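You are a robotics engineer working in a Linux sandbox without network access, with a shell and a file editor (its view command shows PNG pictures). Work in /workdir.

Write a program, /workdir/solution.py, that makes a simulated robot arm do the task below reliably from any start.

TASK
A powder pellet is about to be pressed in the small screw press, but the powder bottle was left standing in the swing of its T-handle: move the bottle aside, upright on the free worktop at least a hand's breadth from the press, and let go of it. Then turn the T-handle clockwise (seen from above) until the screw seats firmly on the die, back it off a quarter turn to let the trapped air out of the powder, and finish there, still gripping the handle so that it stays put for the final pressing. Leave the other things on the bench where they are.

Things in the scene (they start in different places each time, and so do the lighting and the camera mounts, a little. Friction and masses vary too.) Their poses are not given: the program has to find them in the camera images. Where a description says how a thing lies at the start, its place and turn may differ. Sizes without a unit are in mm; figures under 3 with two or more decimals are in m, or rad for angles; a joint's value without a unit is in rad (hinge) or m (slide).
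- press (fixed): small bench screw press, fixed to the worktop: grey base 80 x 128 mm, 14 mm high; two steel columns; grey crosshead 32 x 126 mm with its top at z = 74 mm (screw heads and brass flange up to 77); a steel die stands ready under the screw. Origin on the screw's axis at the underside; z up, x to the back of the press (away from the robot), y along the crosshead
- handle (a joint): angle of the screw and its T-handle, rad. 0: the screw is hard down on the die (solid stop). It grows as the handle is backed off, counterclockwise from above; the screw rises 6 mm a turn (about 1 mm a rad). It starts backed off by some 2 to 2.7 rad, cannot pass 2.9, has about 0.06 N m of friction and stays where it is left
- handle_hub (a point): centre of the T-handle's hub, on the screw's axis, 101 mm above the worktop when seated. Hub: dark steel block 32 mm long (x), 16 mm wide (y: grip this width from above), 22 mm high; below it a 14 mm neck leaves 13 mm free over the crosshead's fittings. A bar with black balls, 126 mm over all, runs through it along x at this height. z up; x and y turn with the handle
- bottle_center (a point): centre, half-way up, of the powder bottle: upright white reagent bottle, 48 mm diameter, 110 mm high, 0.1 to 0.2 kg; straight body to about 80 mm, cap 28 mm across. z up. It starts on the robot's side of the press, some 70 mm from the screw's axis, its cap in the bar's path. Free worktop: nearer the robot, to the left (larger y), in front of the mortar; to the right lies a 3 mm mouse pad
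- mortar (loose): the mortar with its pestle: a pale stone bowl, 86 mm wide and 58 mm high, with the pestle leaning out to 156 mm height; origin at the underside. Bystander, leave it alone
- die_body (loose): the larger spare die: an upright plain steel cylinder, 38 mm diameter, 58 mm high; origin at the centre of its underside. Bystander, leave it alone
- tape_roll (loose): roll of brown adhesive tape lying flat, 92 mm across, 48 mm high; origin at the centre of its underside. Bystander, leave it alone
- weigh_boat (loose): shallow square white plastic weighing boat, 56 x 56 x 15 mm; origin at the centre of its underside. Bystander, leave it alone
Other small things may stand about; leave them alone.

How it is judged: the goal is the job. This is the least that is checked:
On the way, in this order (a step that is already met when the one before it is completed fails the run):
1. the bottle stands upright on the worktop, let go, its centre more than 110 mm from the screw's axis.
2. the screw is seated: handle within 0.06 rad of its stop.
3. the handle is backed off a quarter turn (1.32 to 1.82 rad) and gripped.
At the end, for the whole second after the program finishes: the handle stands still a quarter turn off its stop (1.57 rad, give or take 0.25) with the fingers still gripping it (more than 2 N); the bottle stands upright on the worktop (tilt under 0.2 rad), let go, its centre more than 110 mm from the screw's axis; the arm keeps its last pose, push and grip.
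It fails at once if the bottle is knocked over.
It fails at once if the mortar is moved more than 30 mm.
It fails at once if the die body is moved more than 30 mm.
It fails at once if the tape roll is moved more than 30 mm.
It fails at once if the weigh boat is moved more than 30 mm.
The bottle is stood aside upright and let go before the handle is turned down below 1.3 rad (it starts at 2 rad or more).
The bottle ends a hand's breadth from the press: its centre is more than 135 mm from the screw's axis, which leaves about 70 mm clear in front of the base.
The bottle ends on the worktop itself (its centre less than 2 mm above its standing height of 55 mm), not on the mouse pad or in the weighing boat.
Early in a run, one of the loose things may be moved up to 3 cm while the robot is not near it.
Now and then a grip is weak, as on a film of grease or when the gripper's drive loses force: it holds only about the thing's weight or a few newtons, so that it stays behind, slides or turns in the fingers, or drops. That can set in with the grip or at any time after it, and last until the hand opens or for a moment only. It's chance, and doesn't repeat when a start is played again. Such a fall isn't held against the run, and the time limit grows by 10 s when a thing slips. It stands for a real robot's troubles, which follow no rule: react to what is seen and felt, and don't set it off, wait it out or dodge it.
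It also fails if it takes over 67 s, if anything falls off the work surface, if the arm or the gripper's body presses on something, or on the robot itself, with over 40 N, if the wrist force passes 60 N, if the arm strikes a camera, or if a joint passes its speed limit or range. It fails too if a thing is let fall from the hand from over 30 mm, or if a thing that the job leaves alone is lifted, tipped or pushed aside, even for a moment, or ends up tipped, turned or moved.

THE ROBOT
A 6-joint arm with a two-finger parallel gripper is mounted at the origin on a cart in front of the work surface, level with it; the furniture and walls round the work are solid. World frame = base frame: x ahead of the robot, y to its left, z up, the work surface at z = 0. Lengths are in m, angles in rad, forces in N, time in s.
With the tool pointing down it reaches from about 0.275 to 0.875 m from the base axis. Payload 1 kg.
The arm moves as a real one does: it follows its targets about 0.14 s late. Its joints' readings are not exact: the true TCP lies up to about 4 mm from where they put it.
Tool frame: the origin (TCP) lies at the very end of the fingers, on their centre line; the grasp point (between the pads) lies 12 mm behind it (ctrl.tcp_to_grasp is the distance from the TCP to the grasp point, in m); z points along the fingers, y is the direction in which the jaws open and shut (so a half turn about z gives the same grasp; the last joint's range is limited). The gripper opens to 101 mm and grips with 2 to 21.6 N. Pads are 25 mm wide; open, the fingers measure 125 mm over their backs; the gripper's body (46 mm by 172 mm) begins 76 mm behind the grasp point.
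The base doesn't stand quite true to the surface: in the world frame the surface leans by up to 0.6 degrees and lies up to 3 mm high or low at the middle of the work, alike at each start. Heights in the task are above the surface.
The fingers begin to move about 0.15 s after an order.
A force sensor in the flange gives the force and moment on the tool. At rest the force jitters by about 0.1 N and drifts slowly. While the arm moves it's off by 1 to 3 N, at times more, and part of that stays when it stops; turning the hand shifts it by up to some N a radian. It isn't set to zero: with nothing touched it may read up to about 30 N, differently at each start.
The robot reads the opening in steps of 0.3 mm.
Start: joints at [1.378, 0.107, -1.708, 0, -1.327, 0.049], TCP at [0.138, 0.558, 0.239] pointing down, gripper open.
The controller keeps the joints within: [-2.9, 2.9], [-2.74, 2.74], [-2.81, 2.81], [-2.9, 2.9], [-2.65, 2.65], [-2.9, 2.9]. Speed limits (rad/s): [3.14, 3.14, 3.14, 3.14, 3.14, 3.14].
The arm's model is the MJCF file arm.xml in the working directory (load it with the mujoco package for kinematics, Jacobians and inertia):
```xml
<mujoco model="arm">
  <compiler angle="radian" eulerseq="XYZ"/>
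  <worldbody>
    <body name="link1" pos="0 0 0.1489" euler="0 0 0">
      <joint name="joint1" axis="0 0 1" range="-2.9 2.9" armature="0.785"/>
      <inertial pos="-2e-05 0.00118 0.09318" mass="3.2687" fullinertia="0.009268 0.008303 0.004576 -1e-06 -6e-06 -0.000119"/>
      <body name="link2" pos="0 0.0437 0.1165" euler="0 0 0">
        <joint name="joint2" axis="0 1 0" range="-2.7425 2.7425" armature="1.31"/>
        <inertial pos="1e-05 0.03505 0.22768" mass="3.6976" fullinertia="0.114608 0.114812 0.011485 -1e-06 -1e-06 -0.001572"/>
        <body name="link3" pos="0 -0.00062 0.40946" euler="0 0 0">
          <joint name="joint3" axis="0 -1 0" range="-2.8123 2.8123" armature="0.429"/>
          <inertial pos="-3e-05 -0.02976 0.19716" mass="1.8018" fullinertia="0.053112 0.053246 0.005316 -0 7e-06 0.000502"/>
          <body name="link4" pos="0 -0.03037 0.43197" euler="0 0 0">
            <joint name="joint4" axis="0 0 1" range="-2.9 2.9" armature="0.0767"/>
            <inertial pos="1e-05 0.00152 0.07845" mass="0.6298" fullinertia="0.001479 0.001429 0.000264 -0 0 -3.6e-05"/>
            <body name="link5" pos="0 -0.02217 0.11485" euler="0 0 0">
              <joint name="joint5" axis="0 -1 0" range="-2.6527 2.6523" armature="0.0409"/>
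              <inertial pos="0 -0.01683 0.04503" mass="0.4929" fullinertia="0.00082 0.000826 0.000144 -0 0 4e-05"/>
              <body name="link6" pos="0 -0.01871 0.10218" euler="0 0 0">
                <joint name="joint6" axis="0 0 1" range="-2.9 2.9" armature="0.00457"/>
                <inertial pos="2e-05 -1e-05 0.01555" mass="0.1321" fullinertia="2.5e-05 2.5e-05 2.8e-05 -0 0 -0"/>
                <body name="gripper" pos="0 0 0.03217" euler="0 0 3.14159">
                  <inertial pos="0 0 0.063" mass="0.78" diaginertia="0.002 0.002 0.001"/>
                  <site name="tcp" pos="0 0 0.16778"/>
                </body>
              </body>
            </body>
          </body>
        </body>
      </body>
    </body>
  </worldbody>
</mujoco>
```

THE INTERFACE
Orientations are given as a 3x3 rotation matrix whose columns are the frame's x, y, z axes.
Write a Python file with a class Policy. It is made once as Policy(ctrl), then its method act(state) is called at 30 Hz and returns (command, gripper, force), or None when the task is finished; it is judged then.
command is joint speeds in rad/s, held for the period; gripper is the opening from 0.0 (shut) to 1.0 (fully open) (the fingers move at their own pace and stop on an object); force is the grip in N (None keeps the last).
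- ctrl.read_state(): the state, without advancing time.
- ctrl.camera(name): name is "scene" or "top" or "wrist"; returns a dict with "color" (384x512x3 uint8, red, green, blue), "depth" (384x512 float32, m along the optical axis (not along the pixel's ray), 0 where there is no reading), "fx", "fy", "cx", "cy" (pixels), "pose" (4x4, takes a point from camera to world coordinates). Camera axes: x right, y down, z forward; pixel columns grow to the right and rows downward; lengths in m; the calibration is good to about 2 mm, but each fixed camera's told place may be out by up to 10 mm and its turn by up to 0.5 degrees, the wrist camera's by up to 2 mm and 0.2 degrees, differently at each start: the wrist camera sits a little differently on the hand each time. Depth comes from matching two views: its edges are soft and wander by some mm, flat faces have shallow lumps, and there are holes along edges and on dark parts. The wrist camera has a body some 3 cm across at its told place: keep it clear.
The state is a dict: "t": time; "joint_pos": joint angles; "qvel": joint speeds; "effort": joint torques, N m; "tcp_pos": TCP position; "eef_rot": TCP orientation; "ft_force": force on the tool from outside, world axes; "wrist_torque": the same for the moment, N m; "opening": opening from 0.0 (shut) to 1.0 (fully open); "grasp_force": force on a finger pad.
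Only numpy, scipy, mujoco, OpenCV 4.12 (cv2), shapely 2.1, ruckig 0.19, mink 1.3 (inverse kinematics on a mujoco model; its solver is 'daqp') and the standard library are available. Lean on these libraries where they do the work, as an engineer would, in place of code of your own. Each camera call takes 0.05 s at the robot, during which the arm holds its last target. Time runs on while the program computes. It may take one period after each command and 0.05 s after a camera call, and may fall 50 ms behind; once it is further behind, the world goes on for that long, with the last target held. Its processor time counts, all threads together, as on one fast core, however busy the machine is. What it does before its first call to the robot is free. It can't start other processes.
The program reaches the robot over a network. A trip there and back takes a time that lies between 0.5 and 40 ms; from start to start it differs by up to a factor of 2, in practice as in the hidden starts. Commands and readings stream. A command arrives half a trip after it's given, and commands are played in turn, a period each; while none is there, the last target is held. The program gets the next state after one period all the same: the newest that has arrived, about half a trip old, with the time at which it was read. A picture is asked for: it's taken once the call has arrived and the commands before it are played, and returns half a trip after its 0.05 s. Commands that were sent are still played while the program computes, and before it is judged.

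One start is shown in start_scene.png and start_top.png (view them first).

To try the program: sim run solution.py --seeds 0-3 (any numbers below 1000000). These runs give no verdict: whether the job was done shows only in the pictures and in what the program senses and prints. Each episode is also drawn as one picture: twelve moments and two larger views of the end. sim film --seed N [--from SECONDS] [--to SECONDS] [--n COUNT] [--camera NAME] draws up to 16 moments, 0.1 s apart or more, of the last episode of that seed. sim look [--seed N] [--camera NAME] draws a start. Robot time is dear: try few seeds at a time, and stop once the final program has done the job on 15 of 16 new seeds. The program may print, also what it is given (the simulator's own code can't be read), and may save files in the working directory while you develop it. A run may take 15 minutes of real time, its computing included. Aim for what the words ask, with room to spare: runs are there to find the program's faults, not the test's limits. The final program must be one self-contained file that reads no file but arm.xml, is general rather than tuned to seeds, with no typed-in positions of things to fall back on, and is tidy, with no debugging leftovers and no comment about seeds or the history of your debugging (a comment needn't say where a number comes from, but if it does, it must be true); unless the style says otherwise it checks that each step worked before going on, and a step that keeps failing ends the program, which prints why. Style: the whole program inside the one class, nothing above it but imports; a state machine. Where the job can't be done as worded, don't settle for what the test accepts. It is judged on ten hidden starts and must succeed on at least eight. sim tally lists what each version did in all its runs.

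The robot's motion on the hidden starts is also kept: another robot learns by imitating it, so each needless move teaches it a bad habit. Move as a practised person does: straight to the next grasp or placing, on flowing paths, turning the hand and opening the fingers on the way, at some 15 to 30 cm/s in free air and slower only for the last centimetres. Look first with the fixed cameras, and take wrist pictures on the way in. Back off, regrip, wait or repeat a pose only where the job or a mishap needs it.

View /workdir/start_scene.png

View /workdir/start_top.png

```bash
cd /workdir; ls -la; cat arm.xml | head -5; sim --help; sim run --help; sim look --help; sim film --help; nproc; python -V
```

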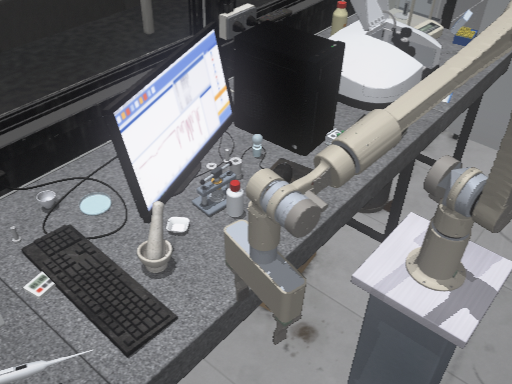

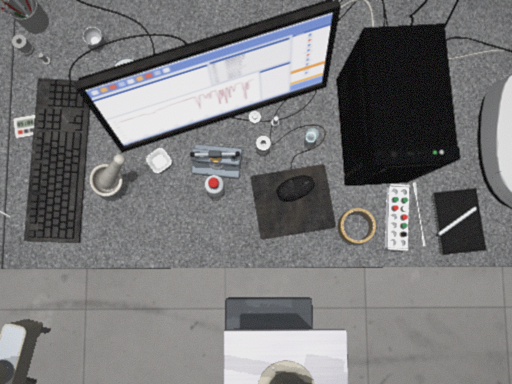

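```text
total 656
drwxr-xr-x  3 agent agent   4096 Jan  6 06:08 .
drwxr-xr-x 23 root  root    4096 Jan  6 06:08 ..
-rw-r--r--  1 agent agent   2086 Jan  1  1970 arm.xml
drwxr-xr-x  2 agent agent   4096 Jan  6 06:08 pics
-rw-r--r--  1 agent agent 301947 Jan  1  1970 start_scene.png
-rw-r--r--  1 agent agent 350362 Jan  1  1970 start_top.png
<mujoco model="arm">
  <compiler angle="radian" eulerseq="XYZ"/>
  <worldbody>
    <body name="link1" pos="0 0 0.1489" euler="0 0 0">
      <joint name="joint1" axis="0 0 1" range="-2.9 2.9" armature="0.785"/>
usage: sim [-h] {run,look,film,tally} ...

positional arguments:
  {run,look,film,tally}

options:
  -h, --help            show this help message and exit
usage: sim run [-h] [--seeds SEEDS] [--film] program

positional arguments:
  program

options:
  -h, --help     show this help message and exit
  --seeds SEEDS
  --film
usage: sim look [-h] [--seed SEED] [--camera CAMERA]

options:
  -h, --help       show this help message and exit
  --seed SEED
  --camera CAMERA
usage: sim film [-h] [--seed SEED] [--from START] [--to STOP] [--n N]
                [--camera CAMERA]

options:
  -h, --help       show this help message and exit
  --seed SEED
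  --from START
  --to STOP
  --n N
  --camera CAMERA
4
Python 3.13.15
```

```bash
cd /workdir; mkdir -p dev; cat > dev/cap.py <<'E'
import numpy as np, pickle, time, os
class Policy:
    def __init__(s, ctrl): s.c=ctrl
    def act(s, st):
        d={n:s.c.camera(n) for n in ("top","scene","wrist")}
        d['top2']=s.c.camera('top')
        d['st']=st
        i=0
        while os.path.exists(f'/workdir/dev/cap{i}.pkl'): i+=1
        pickle.dump(d,open(f'/workdir/dev/cap{i}.pkl','wb'))
        print(i,st, s.c.tcp_to_grasp, [a for a in dir(s.c) if a[0]!='_'])
        for n in ("top","scene","wrist"): print(n,d[n]['pose'].round(4),d[n]['fx'],d[n]['cx'],d[n]['cy'])
        return None
E
sim run dev/cap.py --seeds 0-5; ls dev pics
```

```text
seed 0: ran (1.52 s)
  peaks (forces smoothed over 0.04 s; joint_speed as a share of its limit): {'wrist_N': 0.35, 'joint_speed': 0.0}
  printed:
    1 {'t': 0.0, 'joint_pos': array([ 1.37794828,  0.10649535, -1.72197581,  0.00261556, -1.32688252,
            0.04899331]), 'qvel': array([ 1.91368127e-03,  3.46900165e-03, -5.37362003e-03,  1.89549113e-03,
           -6.40530190e-04,  9.64992565e-05]), 'effort': array([-8.19516466e-02, -1.67390448e+01,  1.36806010e+01, -6.14853839e-01,
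           -5.17275241e-02,  4.06016634e-03]), 'tcp_pos': array([0.13577525, 0.55232228, 0.23098878]), 'eef_rot': array([[ 0.24008543,  0.97073822, -0.00512821],
           [ 0.97065269, -0.24013305, -0.01301823],
           [-0.01386875, -0.00185223, -0.99990211]]), 'ft_force': array([  5.19790417,   9.95171411, -16.66665458]), 'wrist_torque': array([ 0.26668867, -0.31934399, -0.10686701]), 'grasp_force': 0.0, 'opening': 1.000943021639865} 0.0115 ['Unreachable', 'camera', 'read_state', 'tcp_to_grasp']
    top [[-2.000e-04 -9.905e-01  1.379e-01  3.421e-01]
     [-1.000e+00 -1.000e-03 -9.000e-03  1.557e-01]
     [ 9.000e-03 -1.379e-01 -9.904e-01  1.390e+00]
     [ 0.000e+00  0.000e+00  0.000e+00  1.000e+00]] 522.8751009262842 242.47890566381855 192.53274247580813
    scene [[-0.7897 -0.3738  0.4864 -0.2185]
     [-0.6133  0.5005 -0.6111  0.9943]
     [-0.015  -0.7809 -0.6245  0.9814]
     [ 0.      0.      0.      1.    ]] 527.4551519799937 250.94663591049718 186.53237170842638
    wrist [[ 0.9706 -0.2263 -0.0821  0.1465]
     [-0.2407 -0.917  -0.318   0.6394]
     [-0.0033  0.3284 -0.9445  0.3751]
     [ 0.      0.      0.      1.    ]] 392.92280983554156 257.65209508867434 193.71422917842798
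seed 1: ran (1.52 s)
  peaks (forces smoothed over 0.04 s; joint_speed as a share of its limit): {'wrist_N': 0.35, 'joint_speed': 0.0}
  printed:
    0 {'t': 0.0, 'joint_pos': array([ 1.3779535 ,  0.10650014, -1.72198309,  0.00261036, -1.32688104,
            0.04900713]), 'qvel': array([ 0.00133284,  0.00387846, -0.00524974,  0.00221011,  0.00097577,
            0.00082939]), 'effort': array([-7.97505999e-02, -1.67523545e+01,  1.36856246e+01, -6.13346498e-01,
           -4.05114802e-02,  9.45212871e-03]), 'tcp_pos': array([0.13577331, 0.55231987, 0.23098244]), 'eef_rot': array([[ 0.24009253,  0.97073648, -0.00512522],
           [ 0.97065078, -0.24014013, -0.01302963],
           [-0.0138791 , -0.00184649, -0.99990198]]), 'ft_force': array([ 1.47129486, -9.51482188, -4.29846594]), 'wrist_torque': array([-0.10602901,  0.03233675, -0.09870649]), 'grasp_force': 0.0, 'opening': 1.000943021639865} 0.0115 ['Unreachable', 'camera', 'read_state', 'tcp_to_grasp']
    top [[-0.019  -0.9933  0.1138  0.3369]
     [-0.9998  0.0179 -0.0112  0.1465]
     [ 0.0091 -0.114  -0.9934  1.3824]
     [ 0.      0.      0.      1.    ]] 522.8751009262842 242.47890566381855 192.53274247580813
    scene [[-7.6250e-01 -4.0290e-01  5.0630e-01 -2.0060e-01]
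     [-6.4700e-01  4.7470e-01 -5.9660e-01  1.0138e+00]
     [ 1.0000e-04 -7.8250e-01 -6.2270e-01  9.8000e-01]
     [ 0.0000e+00  0.0000e+00  0.0000e+00  1.0000e+00]] 527.4551519799937 250.94663591049718 186.53237170842638
    wrist [[ 0.9706 -0.2263 -0.0821  0.1465]
     [-0.2407 -0.917  -0.318   0.6394]
     [-0.0033  0.3284 -0.9445  0.3751]
     [ 0.      0.      0.      1.    ]] 392.92280983554156 257.65209508867434 193.71422917842798
seed 2: ran (1.52 s)
  peaks (forces smoothed over 0.04 s; joint_speed as a share of its limit): {'wrist_N': 0.35, 'joint_speed': 0.0}
  printed:
    3 {'t': 0.0, 'joint_pos': array([ 1.37796053,  0.10650032, -1.72197974,  0.00261508, -1.32688673,
            0.04901132]), 'qvel': array([ 0.00122809,  0.00335404, -0.00399834,  0.00254812,  0.00056878,
           -0.00052112]), 'effort': array([-8.19151840e-02, -1.67613015e+01,  1.36802044e+01, -6.15056180e-01,
           -5.08065365e-02, -7.31113937e-03]), 'tcp_pos': array([0.13576801, 0.55232081, 0.23098394]), 'eef_rot': array([[ 0.24009086,  0.97073686, -0.0051301 ],
           [ 0.97065116, -0.24013853, -0.01303124],
           [-0.01388184, -0.00185086, -0.99990193]]), 'ft_force': array([ -0.38897947,  -3.60307813, -14.31020759]), 'wrist_torque': array([ 0.10043893,  0.20486564, -0.05342771]), 'grasp_force': 0.0, 'opening': 1.000943021639865} 0.0115 ['Unreachable', 'camera', 'read_state', 'tcp_to_grasp']
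    top [[-2.9800e-02 -9.9030e-01  1.3600e-01  3.2680e-01]
     [-9.9960e-01  2.9600e-02 -3.5000e-03  1.3730e-01]
     [-6.0000e-04 -1.3600e-01 -9.9070e-01  1.4158e+00]
     [ 0.0000e+00  0.0000e+00  0.0000e+00  1.0000e+00]] 522.8751009262842 242.47890566381855 192.53274247580813
    scene [[-0.7676 -0.4045  0.4971 -0.2244]
     [-0.6409  0.4782 -0.6005  0.9972]
     [ 0.0052 -0.7796 -0.6263  0.986 ]
     [ 0.      0.      0.      1.    ]] 527.4551519799937 250.94663591049718 186.53237170842638
    wrist [[ 0.9706 -0.2263 -0.0821  0.1465]
     [-0.2407 -0.917  -0.318   0.6394]
     [-0.0033  0.3284 -0.9445  0.3751]
     [ 0.      0.      0.      1.    ]] 392.92280983554156 257.65209508867434 193.71422917842798
seed 3: ran (1.52 s)
  peaks (forces smoothed over 0.04 s; joint_speed as a share of its limit): {'wrist_N': 0.35, 'joint_speed': 0.0}
  printed:
    2 {'t': 0.0, 'joint_pos': array([ 1.37795546,  0.10649938, -1.72198495,  0.00261448, -1.32687401,
            0.04900438]), 'qvel': array([ 0.00108977,  0.00415006, -0.00444055,  0.00271532, -0.0001061 ,
           -0.00032387]), 'effort': array([-9.04103284e-02, -1.67763332e+01,  1.36779177e+01, -6.03668970e-01,
           -4.60168984e-02, -1.45536517e-03]), 'tcp_pos': array([0.13577128, 0.55232163, 0.23098171]), 'eef_rot': array([[ 0.24008895,  0.97073735, -0.00512798],
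           [ 0.97065175, -0.24013658, -0.01302304],
           [-0.01387337, -0.00185079, -0.99990205]]), 'ft_force': array([4.70564411, 0.00862709, 0.49325509]), 'wrist_torque': array([-0.00106646, -0.06157639, -0.03066994]), 'grasp_force': 0.0, 'opening': 1.000943021639865} 0.0115 ['Unreachable', 'camera', 'read_state', 'tcp_to_grasp']
    top [[-0.0123 -0.9926  0.1211  0.3415]
     [-0.9999  0.0115 -0.0068  0.137 ]
     [ 0.0054 -0.1211 -0.9926  1.4098]
     [ 0.      0.      0.      1.    ]] 522.8751009262842 242.47890566381855 192.53274247580813
    scene [[-0.7554 -0.4211  0.502  -0.2136]
     [-0.6548  0.4563 -0.6026  1.0099]
     [ 0.0247 -0.7839 -0.6204  0.9904]
     [ 0.      0.      0.      1.    ]] 527.4551519799937 250.94663591049718 186.53237170842638
    wrist [[ 0.9706 -0.2263 -0.082   0.1465]
     [-0.2407 -0.917  -0.318   0.6394]
     [-0.0033  0.3284 -0.9445  0.3752]
     [ 0.      0.      0.      1.    ]] 392.92280983554156 257.65209508867434 193.71422917842798
seed 4: ran (1.52 s)
  peaks (forces smoothed over 0.04 s; joint_speed as a share of its limit): {'wrist_N': 0.35, 'joint_speed': 0.0}
  printed:
    5 {'t': 0.0, 'joint_pos': array([ 1.37795473,  0.10650036, -1.72198121,  0.00261867, -1.32687995,
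            0.04900402]), 'qvel': array([ 0.00140186,  0.00392929, -0.00477139,  0.00187014, -0.00032784,
            0.0002963 ]), 'effort': array([-8.36852929e-02, -1.67691767e+01,  1.36778723e+01, -6.11031107e-01,
           -5.98837365e-02, -5.55407247e-03]), 'tcp_pos': array([0.13577044, 0.55232155, 0.23098297]), 'eef_rot': array([[ 0.24009028,  0.970737  , -0.00513259],
           [ 0.97065138, -0.24013797, -0.01302538],
           [-0.01387675, -0.00185469, -0.99990199]]), 'ft_force': array([-11.74252987,  -1.00718144,  -3.53753438]), 'wrist_torque': array([ 0.00934562,  0.36953372, -0.12645393]), 'grasp_force': 0.0, 'opening': 1.000943021639865} 0.0115 ['Unreachable', 'camera', 'read_state', 'tcp_to_grasp']
    top [[-0.0353 -0.9896  0.1398  0.3399]
     [-0.9993  0.0334 -0.0159  0.144 ]
     [ 0.0111 -0.1403 -0.9901  1.3772]
     [ 0.      0.      0.      1.    ]] 522.8751009262842 242.47890566381855 192.53274247580813
    scene [[-0.7682 -0.4104  0.4914 -0.2075]
     [-0.64    0.4752 -0.6037  1.0196]
     [ 0.0142 -0.7783 -0.6277  1.0052]
     [ 0.      0.      0.      1.    ]] 527.4551519799937 250.94663591049718 186.53237170842638
    wrist [[ 0.9706 -0.2263 -0.0821  0.1465]
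     [-0.2407 -0.917  -0.318   0.6394]
     [-0.0033  0.3284 -0.9445  0.3751]
     [ 0.      0.      0.      1.    ]] 392.92280983554156 257.65209508867434 193.71422917842798
seed 5: ran (1.52 s)
  peaks (forces smoothed over 0.04 s; joint_speed as a share of its limit): {'wrist_N': 0.35, 'joint_speed': 0.0}
  printed:
    4 {'t': 0.0, 'joint_pos': array([ 1.37795586,  0.10649482, -1.72198257,  0.00260652, -1.32687896,
            0.04899746]), 'qvel': array([ 1.72189706e-03,  4.61685068e-03, -4.94197224e-03,  1.49538791e-03,
            3.18704505e-04,  8.32928023e-05]), 'effort': array([-8.26813196e-02, -1.67877794e+01,  1.36677060e+01, -6.06352923e-01,
           -6.26079227e-02,  4.72561162e-03]), 'tcp_pos': array([0.13577332, 0.55232104, 0.23098588]), 'eef_rot': array([[ 0.24007998,  0.97073961, -0.00512001],
           [ 0.97065401, -0.2401275 , -0.01302258],
           [-0.01387099, -0.0018433 , -0.99990209]]), 'ft_force': array([  2.26119559, -11.69935424,  -2.29339671]), 'wrist_torque': array([-0.68693138, -0.22794913,  0.47917711]), 'grasp_force': 0.0, 'opening': 1.000943021639865} 0.0115 ['Unreachable', 'camera', 'read_state', 'tcp_to_grasp']
    top [[-0.0224 -0.989   0.1463  0.3157]
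     [-0.9997  0.0209 -0.0118  0.1437]
     [ 0.0086 -0.1465 -0.9892  1.4085]
     [ 0.      0.      0.      1.    ]] 522.8751009262842 242.47890566381855 192.53274247580813
    scene [[-0.764  -0.3882  0.5153 -0.2097]
     [-0.6452  0.4613 -0.6091  1.0245]
     [-0.0013 -0.7978 -0.6029  0.9807]
     [ 0.      0.      0.      1.    ]] 527.4551519799937 250.94663591049718 186.53237170842638
    wrist [[ 0.9706 -0.2263 -0.0821  0.1465]
     [-0.2407 -0.917  -0.318   0.6394]
     [-0.0033  0.3284 -0.9445  0.3751]
     [ 0.      0.      0.      1.    ]] 392.92280983554156 257.65209508867434 193.71422917842798
6 run
dev:
cap.py
cap0.pkl
cap1.pkl
cap2.pkl
cap3.pkl
cap4.pkl
cap5.pkl

pics:
```

```bash
cd /workdir; cat > dev/v.py <<'E'
import numpy as np, pickle, cv2
def cloud(c):
    d=c['depth']; v,u=np.mgrid[:384,:512]
    P=np.stack([(u-c['cx'])/c['fx']*d,(v-c['cy'])/c['fy']*d,d],-1)
    return P@c['pose'][:3,:3].T+c['pose'][:3,3]
def hmap(c,top=0.13):
    z=cloud(c)[...,2]; im=cv2.applyColorMap((np.clip((z+0.01)/top,0,1)*255).astype('uint8'),cv2.COLORMAP_TURBO); im[c['depth']==0]=0; return im
if __name__=='__main__':
    rows=[]
    for i in range(6):
        d=pickle.load(open(f'dev/cap{i}.pkl','rb'))
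        r=[]
        for n,(x,y) in (('top',(165,120)),('scene',(170,135))):
            for im in (d[n]['color'][...,::-1],hmap(d[n])):
                r.append(cv2.resize(im[y:y+100,x:x+100],None,fx=4,fy=4,interpolation=cv2.INTER_CUBIC))
        rows.append(np.hstack(r))
    cv2.imwrite('dev/a.png',np.vstack(rows[:3]));cv2.imwrite('dev/b.png',np.vstack(rows[3:]))
    d=pickle.load(open(f'dev/cap1.pkl','rb'))
    cv2.imwrite('dev/c.png',cv2.resize(np.vstack([np.hstack([d['top']['color'][...,::-1],hmap(d['top'],.5)]),np.hstack([d['wrist']['color'][...,::-1],hmap(d['top'],.04)])]),None,fx=1.6,fy=1.6))
    st=d['st'];T=np.eye(4);T[:3,:3]=st['eef_rot'];T[:3,3]=st['tcp_pos'];print((np.linalg.inv(T)@d['wrist']['pose']).round(4))
E
python dev/v.py
```

View /workdir/dev/a.png

View /workdir/dev/b.png

View /workdir/dev/c.png

```text
[[-6.000e-04 -9.490e-01 -3.153e-01  8.510e-02]
 [ 1.000e+00 -1.000e-04 -1.600e-03 -1.080e-02]
 [ 1.400e-03 -3.153e-01  9.490e-01 -1.453e-01]
 [ 0.000e+00  0.000e+00  0.000e+00  1.000e+00]]
```

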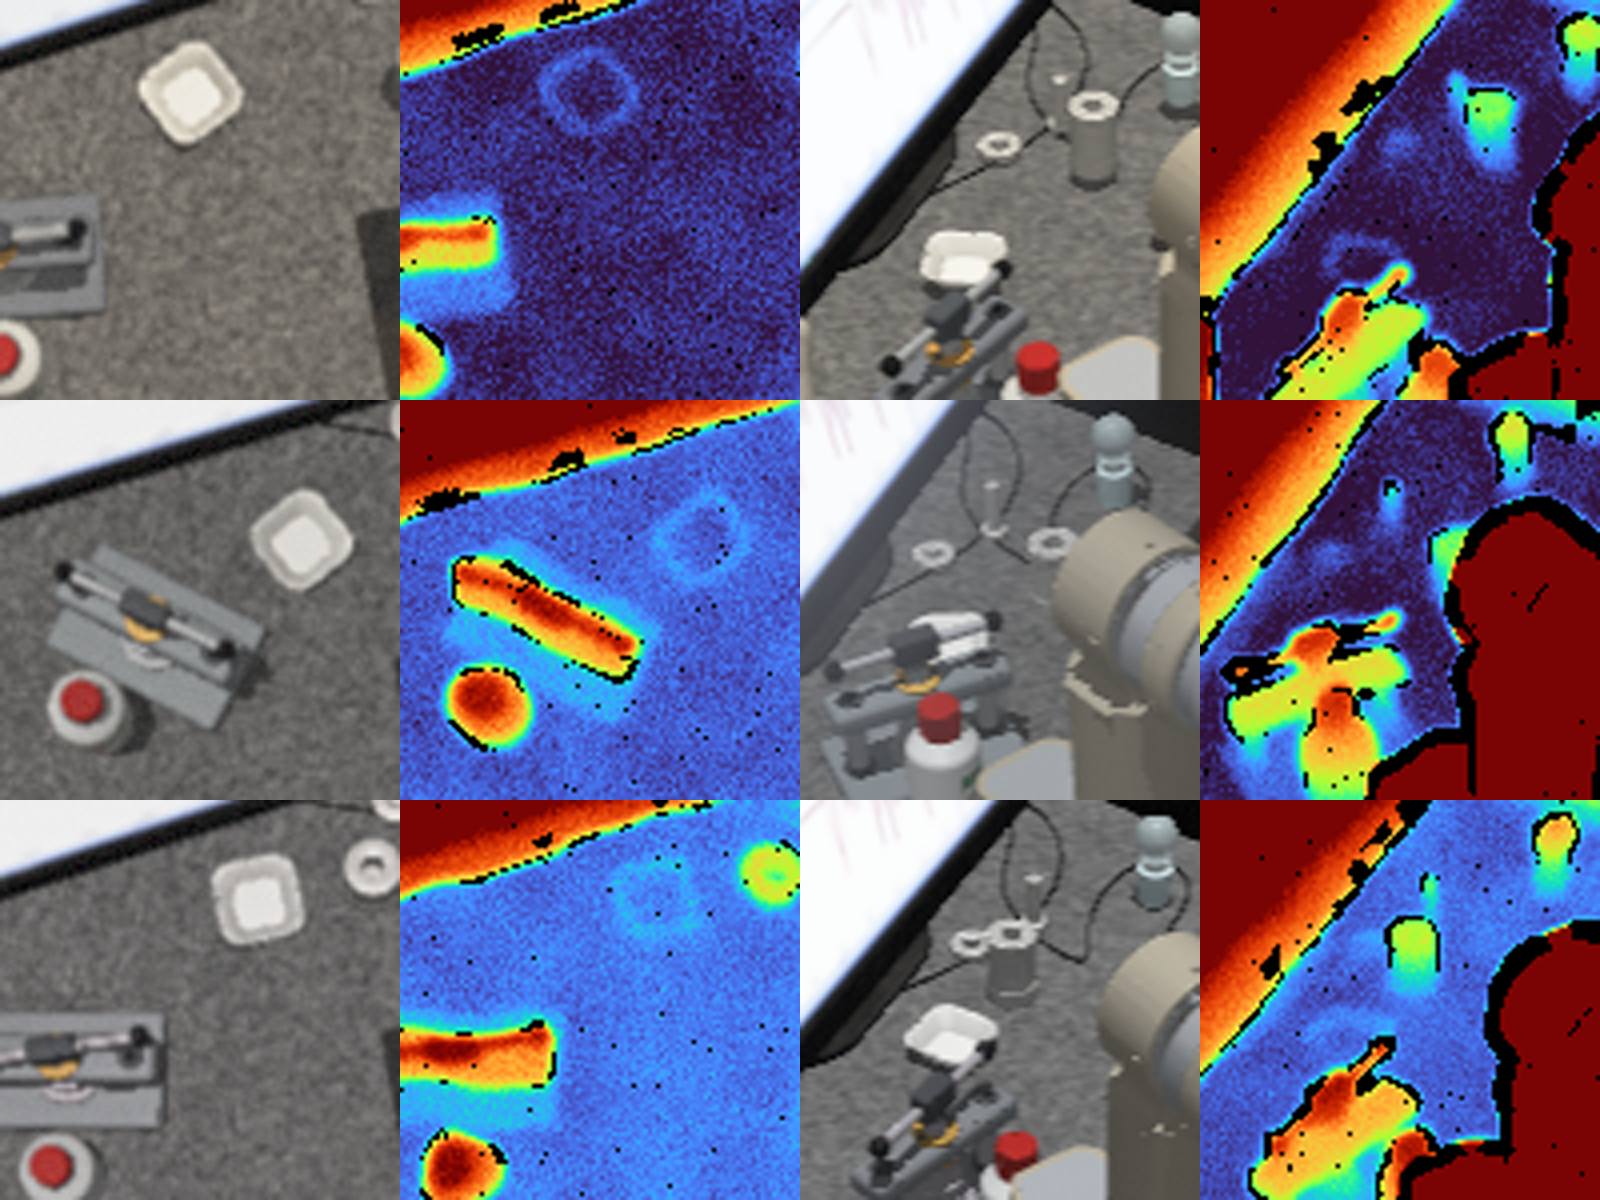

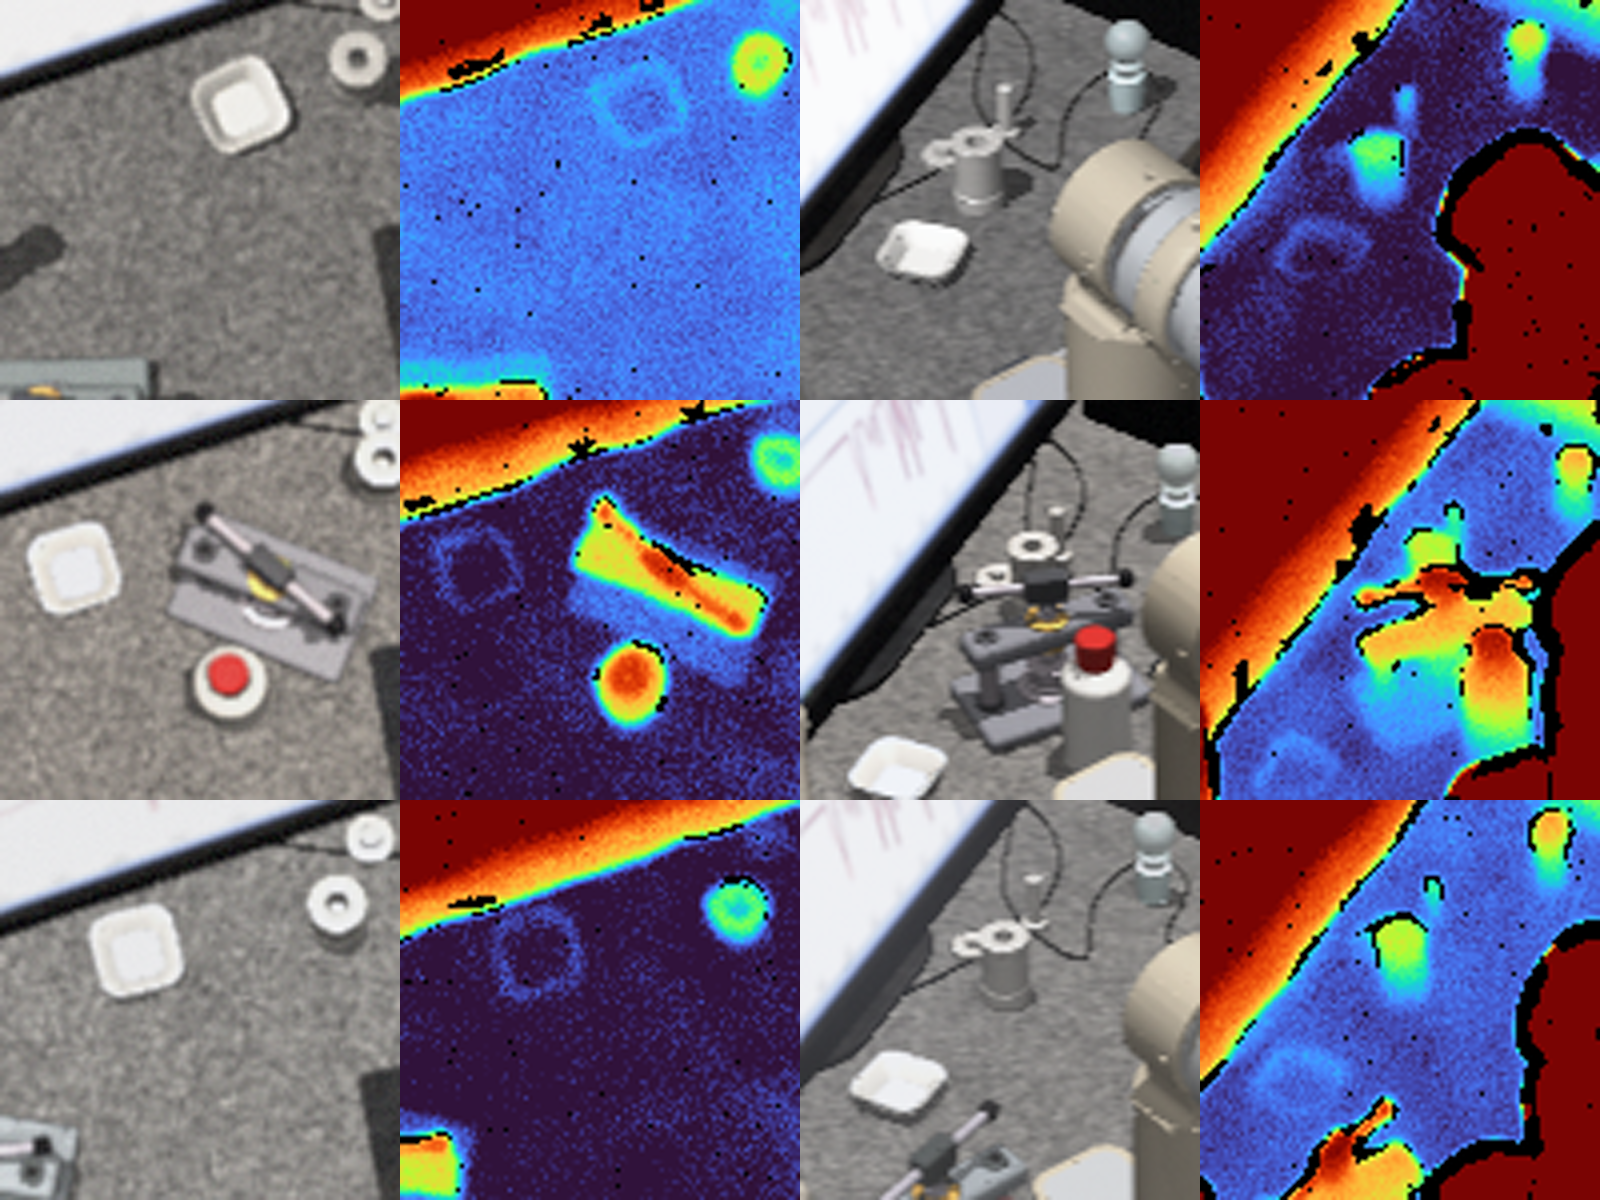

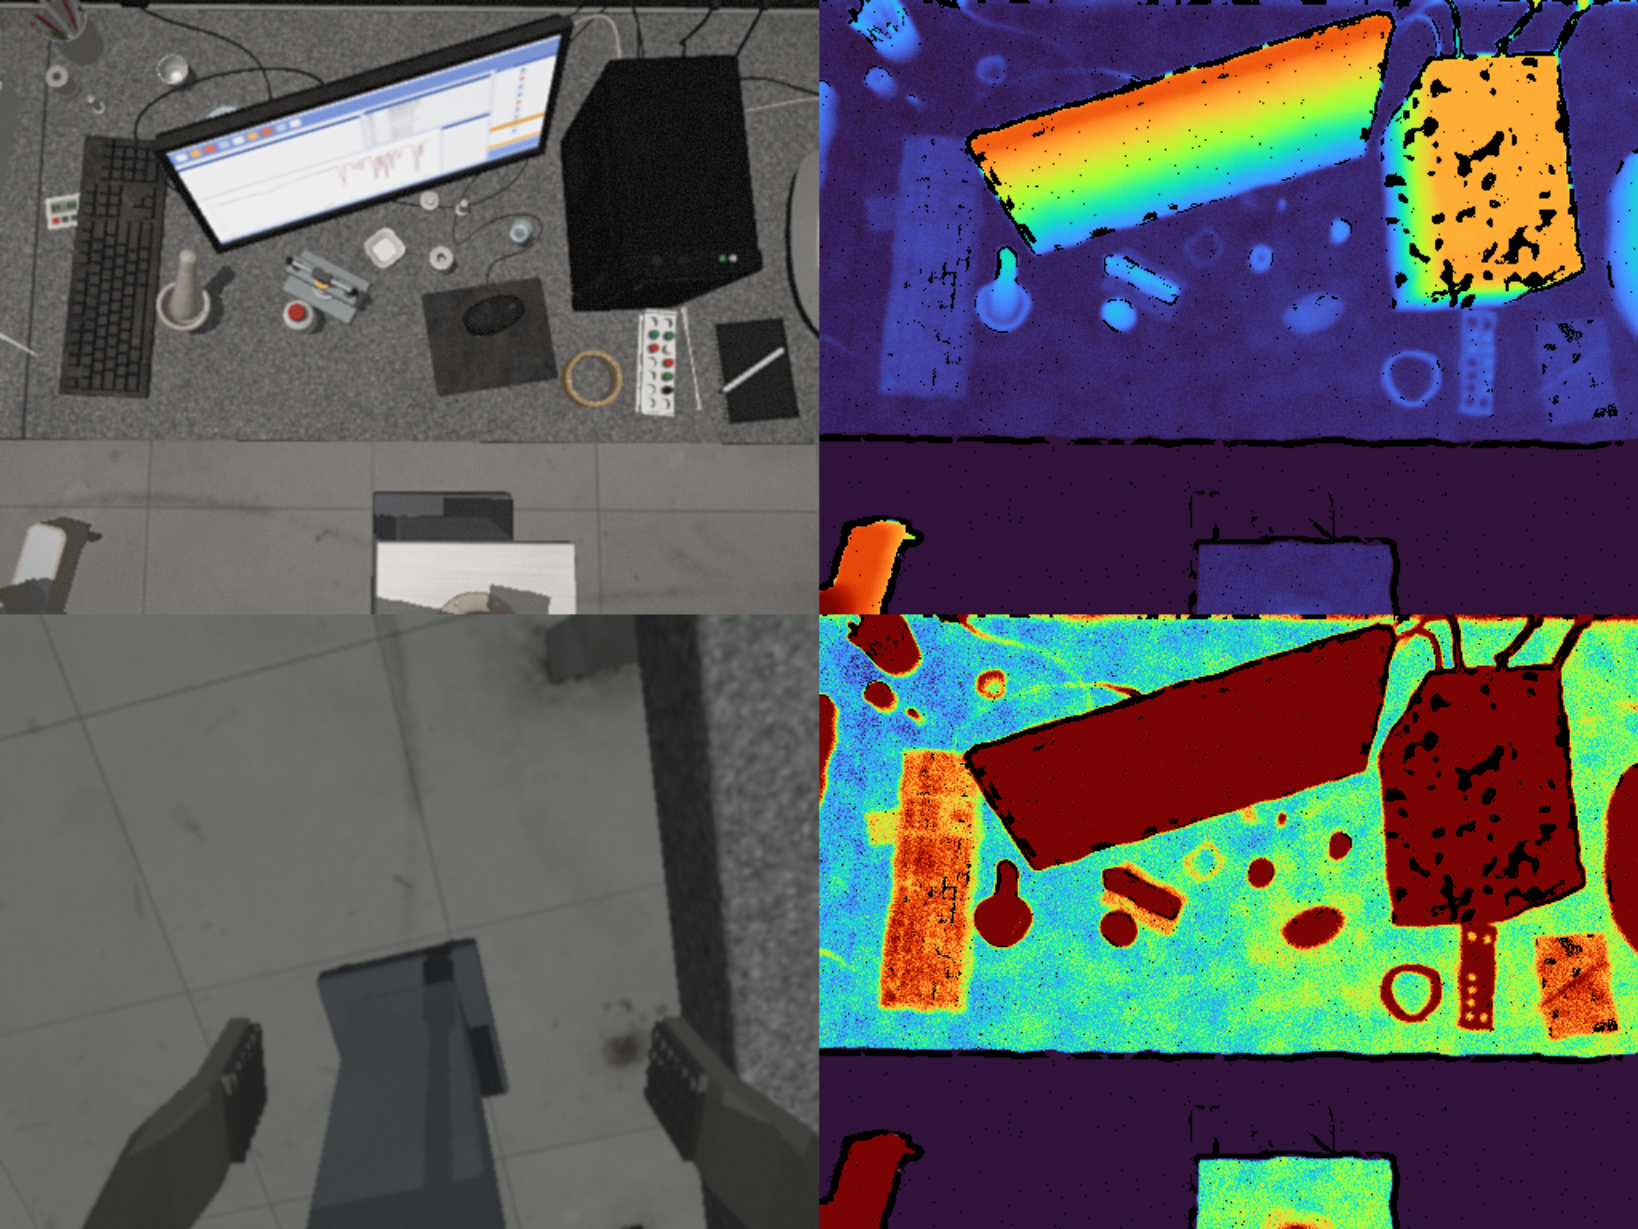

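```bash
cd /workdir; cat > dev/o.py <<'E'
import sys; sys.path.insert(0,'dev')
from v import *
ims=[]
for i in range(6):
    c=pickle.load(open(f'dev/cap{i}.pkl','rb'))['top']
    P=cloud(c).reshape(-1,3); col=c['color'].reshape(-1,3)[:,::-1]; ok=(c['depth'].ravel()>0)&(P[:,2]>-.05)
    P=P[ok];col=col[ok];o=np.argsort(P[:,2]);P=P[o];col=col[o]
    im=np.zeros((550,700,3),'uint8')
    for p,k in zip(P,col):
        u,v=int((0.6-p[1])*1000),int((0.8-p[0])*1000)
        if 0<=u<700 and 0<=v<550: cv2.rectangle(im,(u-1,v-1),(u+2,v+2),k.tolist(),-1)
    for g in np.arange(-.1,.9,.1):
        cv2.line(im,(int((.6-g)*1000),0),(int((.6-g)*1000),550),(0,160,0));cv2.line(im,(0,int((.8-g)*1000)),(700,int((.8-g)*1000)),(0,160,0))
        cv2.putText(im,f'{g:.1f}',(int((.6-g)*1000),12),0,.4,(0,255,255));cv2.putText(im,f'{g:.1f}',(0,int((.8-g)*1000)),0,.4,(0,255,255))
    ims.append(im)
cv2.imwrite('dev/a.png',np.vstack([np.hstack(ims[:3]),np.hstack(ims[3:])]))
E
python dev/o.py; sim look --seed 7
```

View /workdir/dev/a.png

```text
picture: /workdir/pics/look_1.png
```

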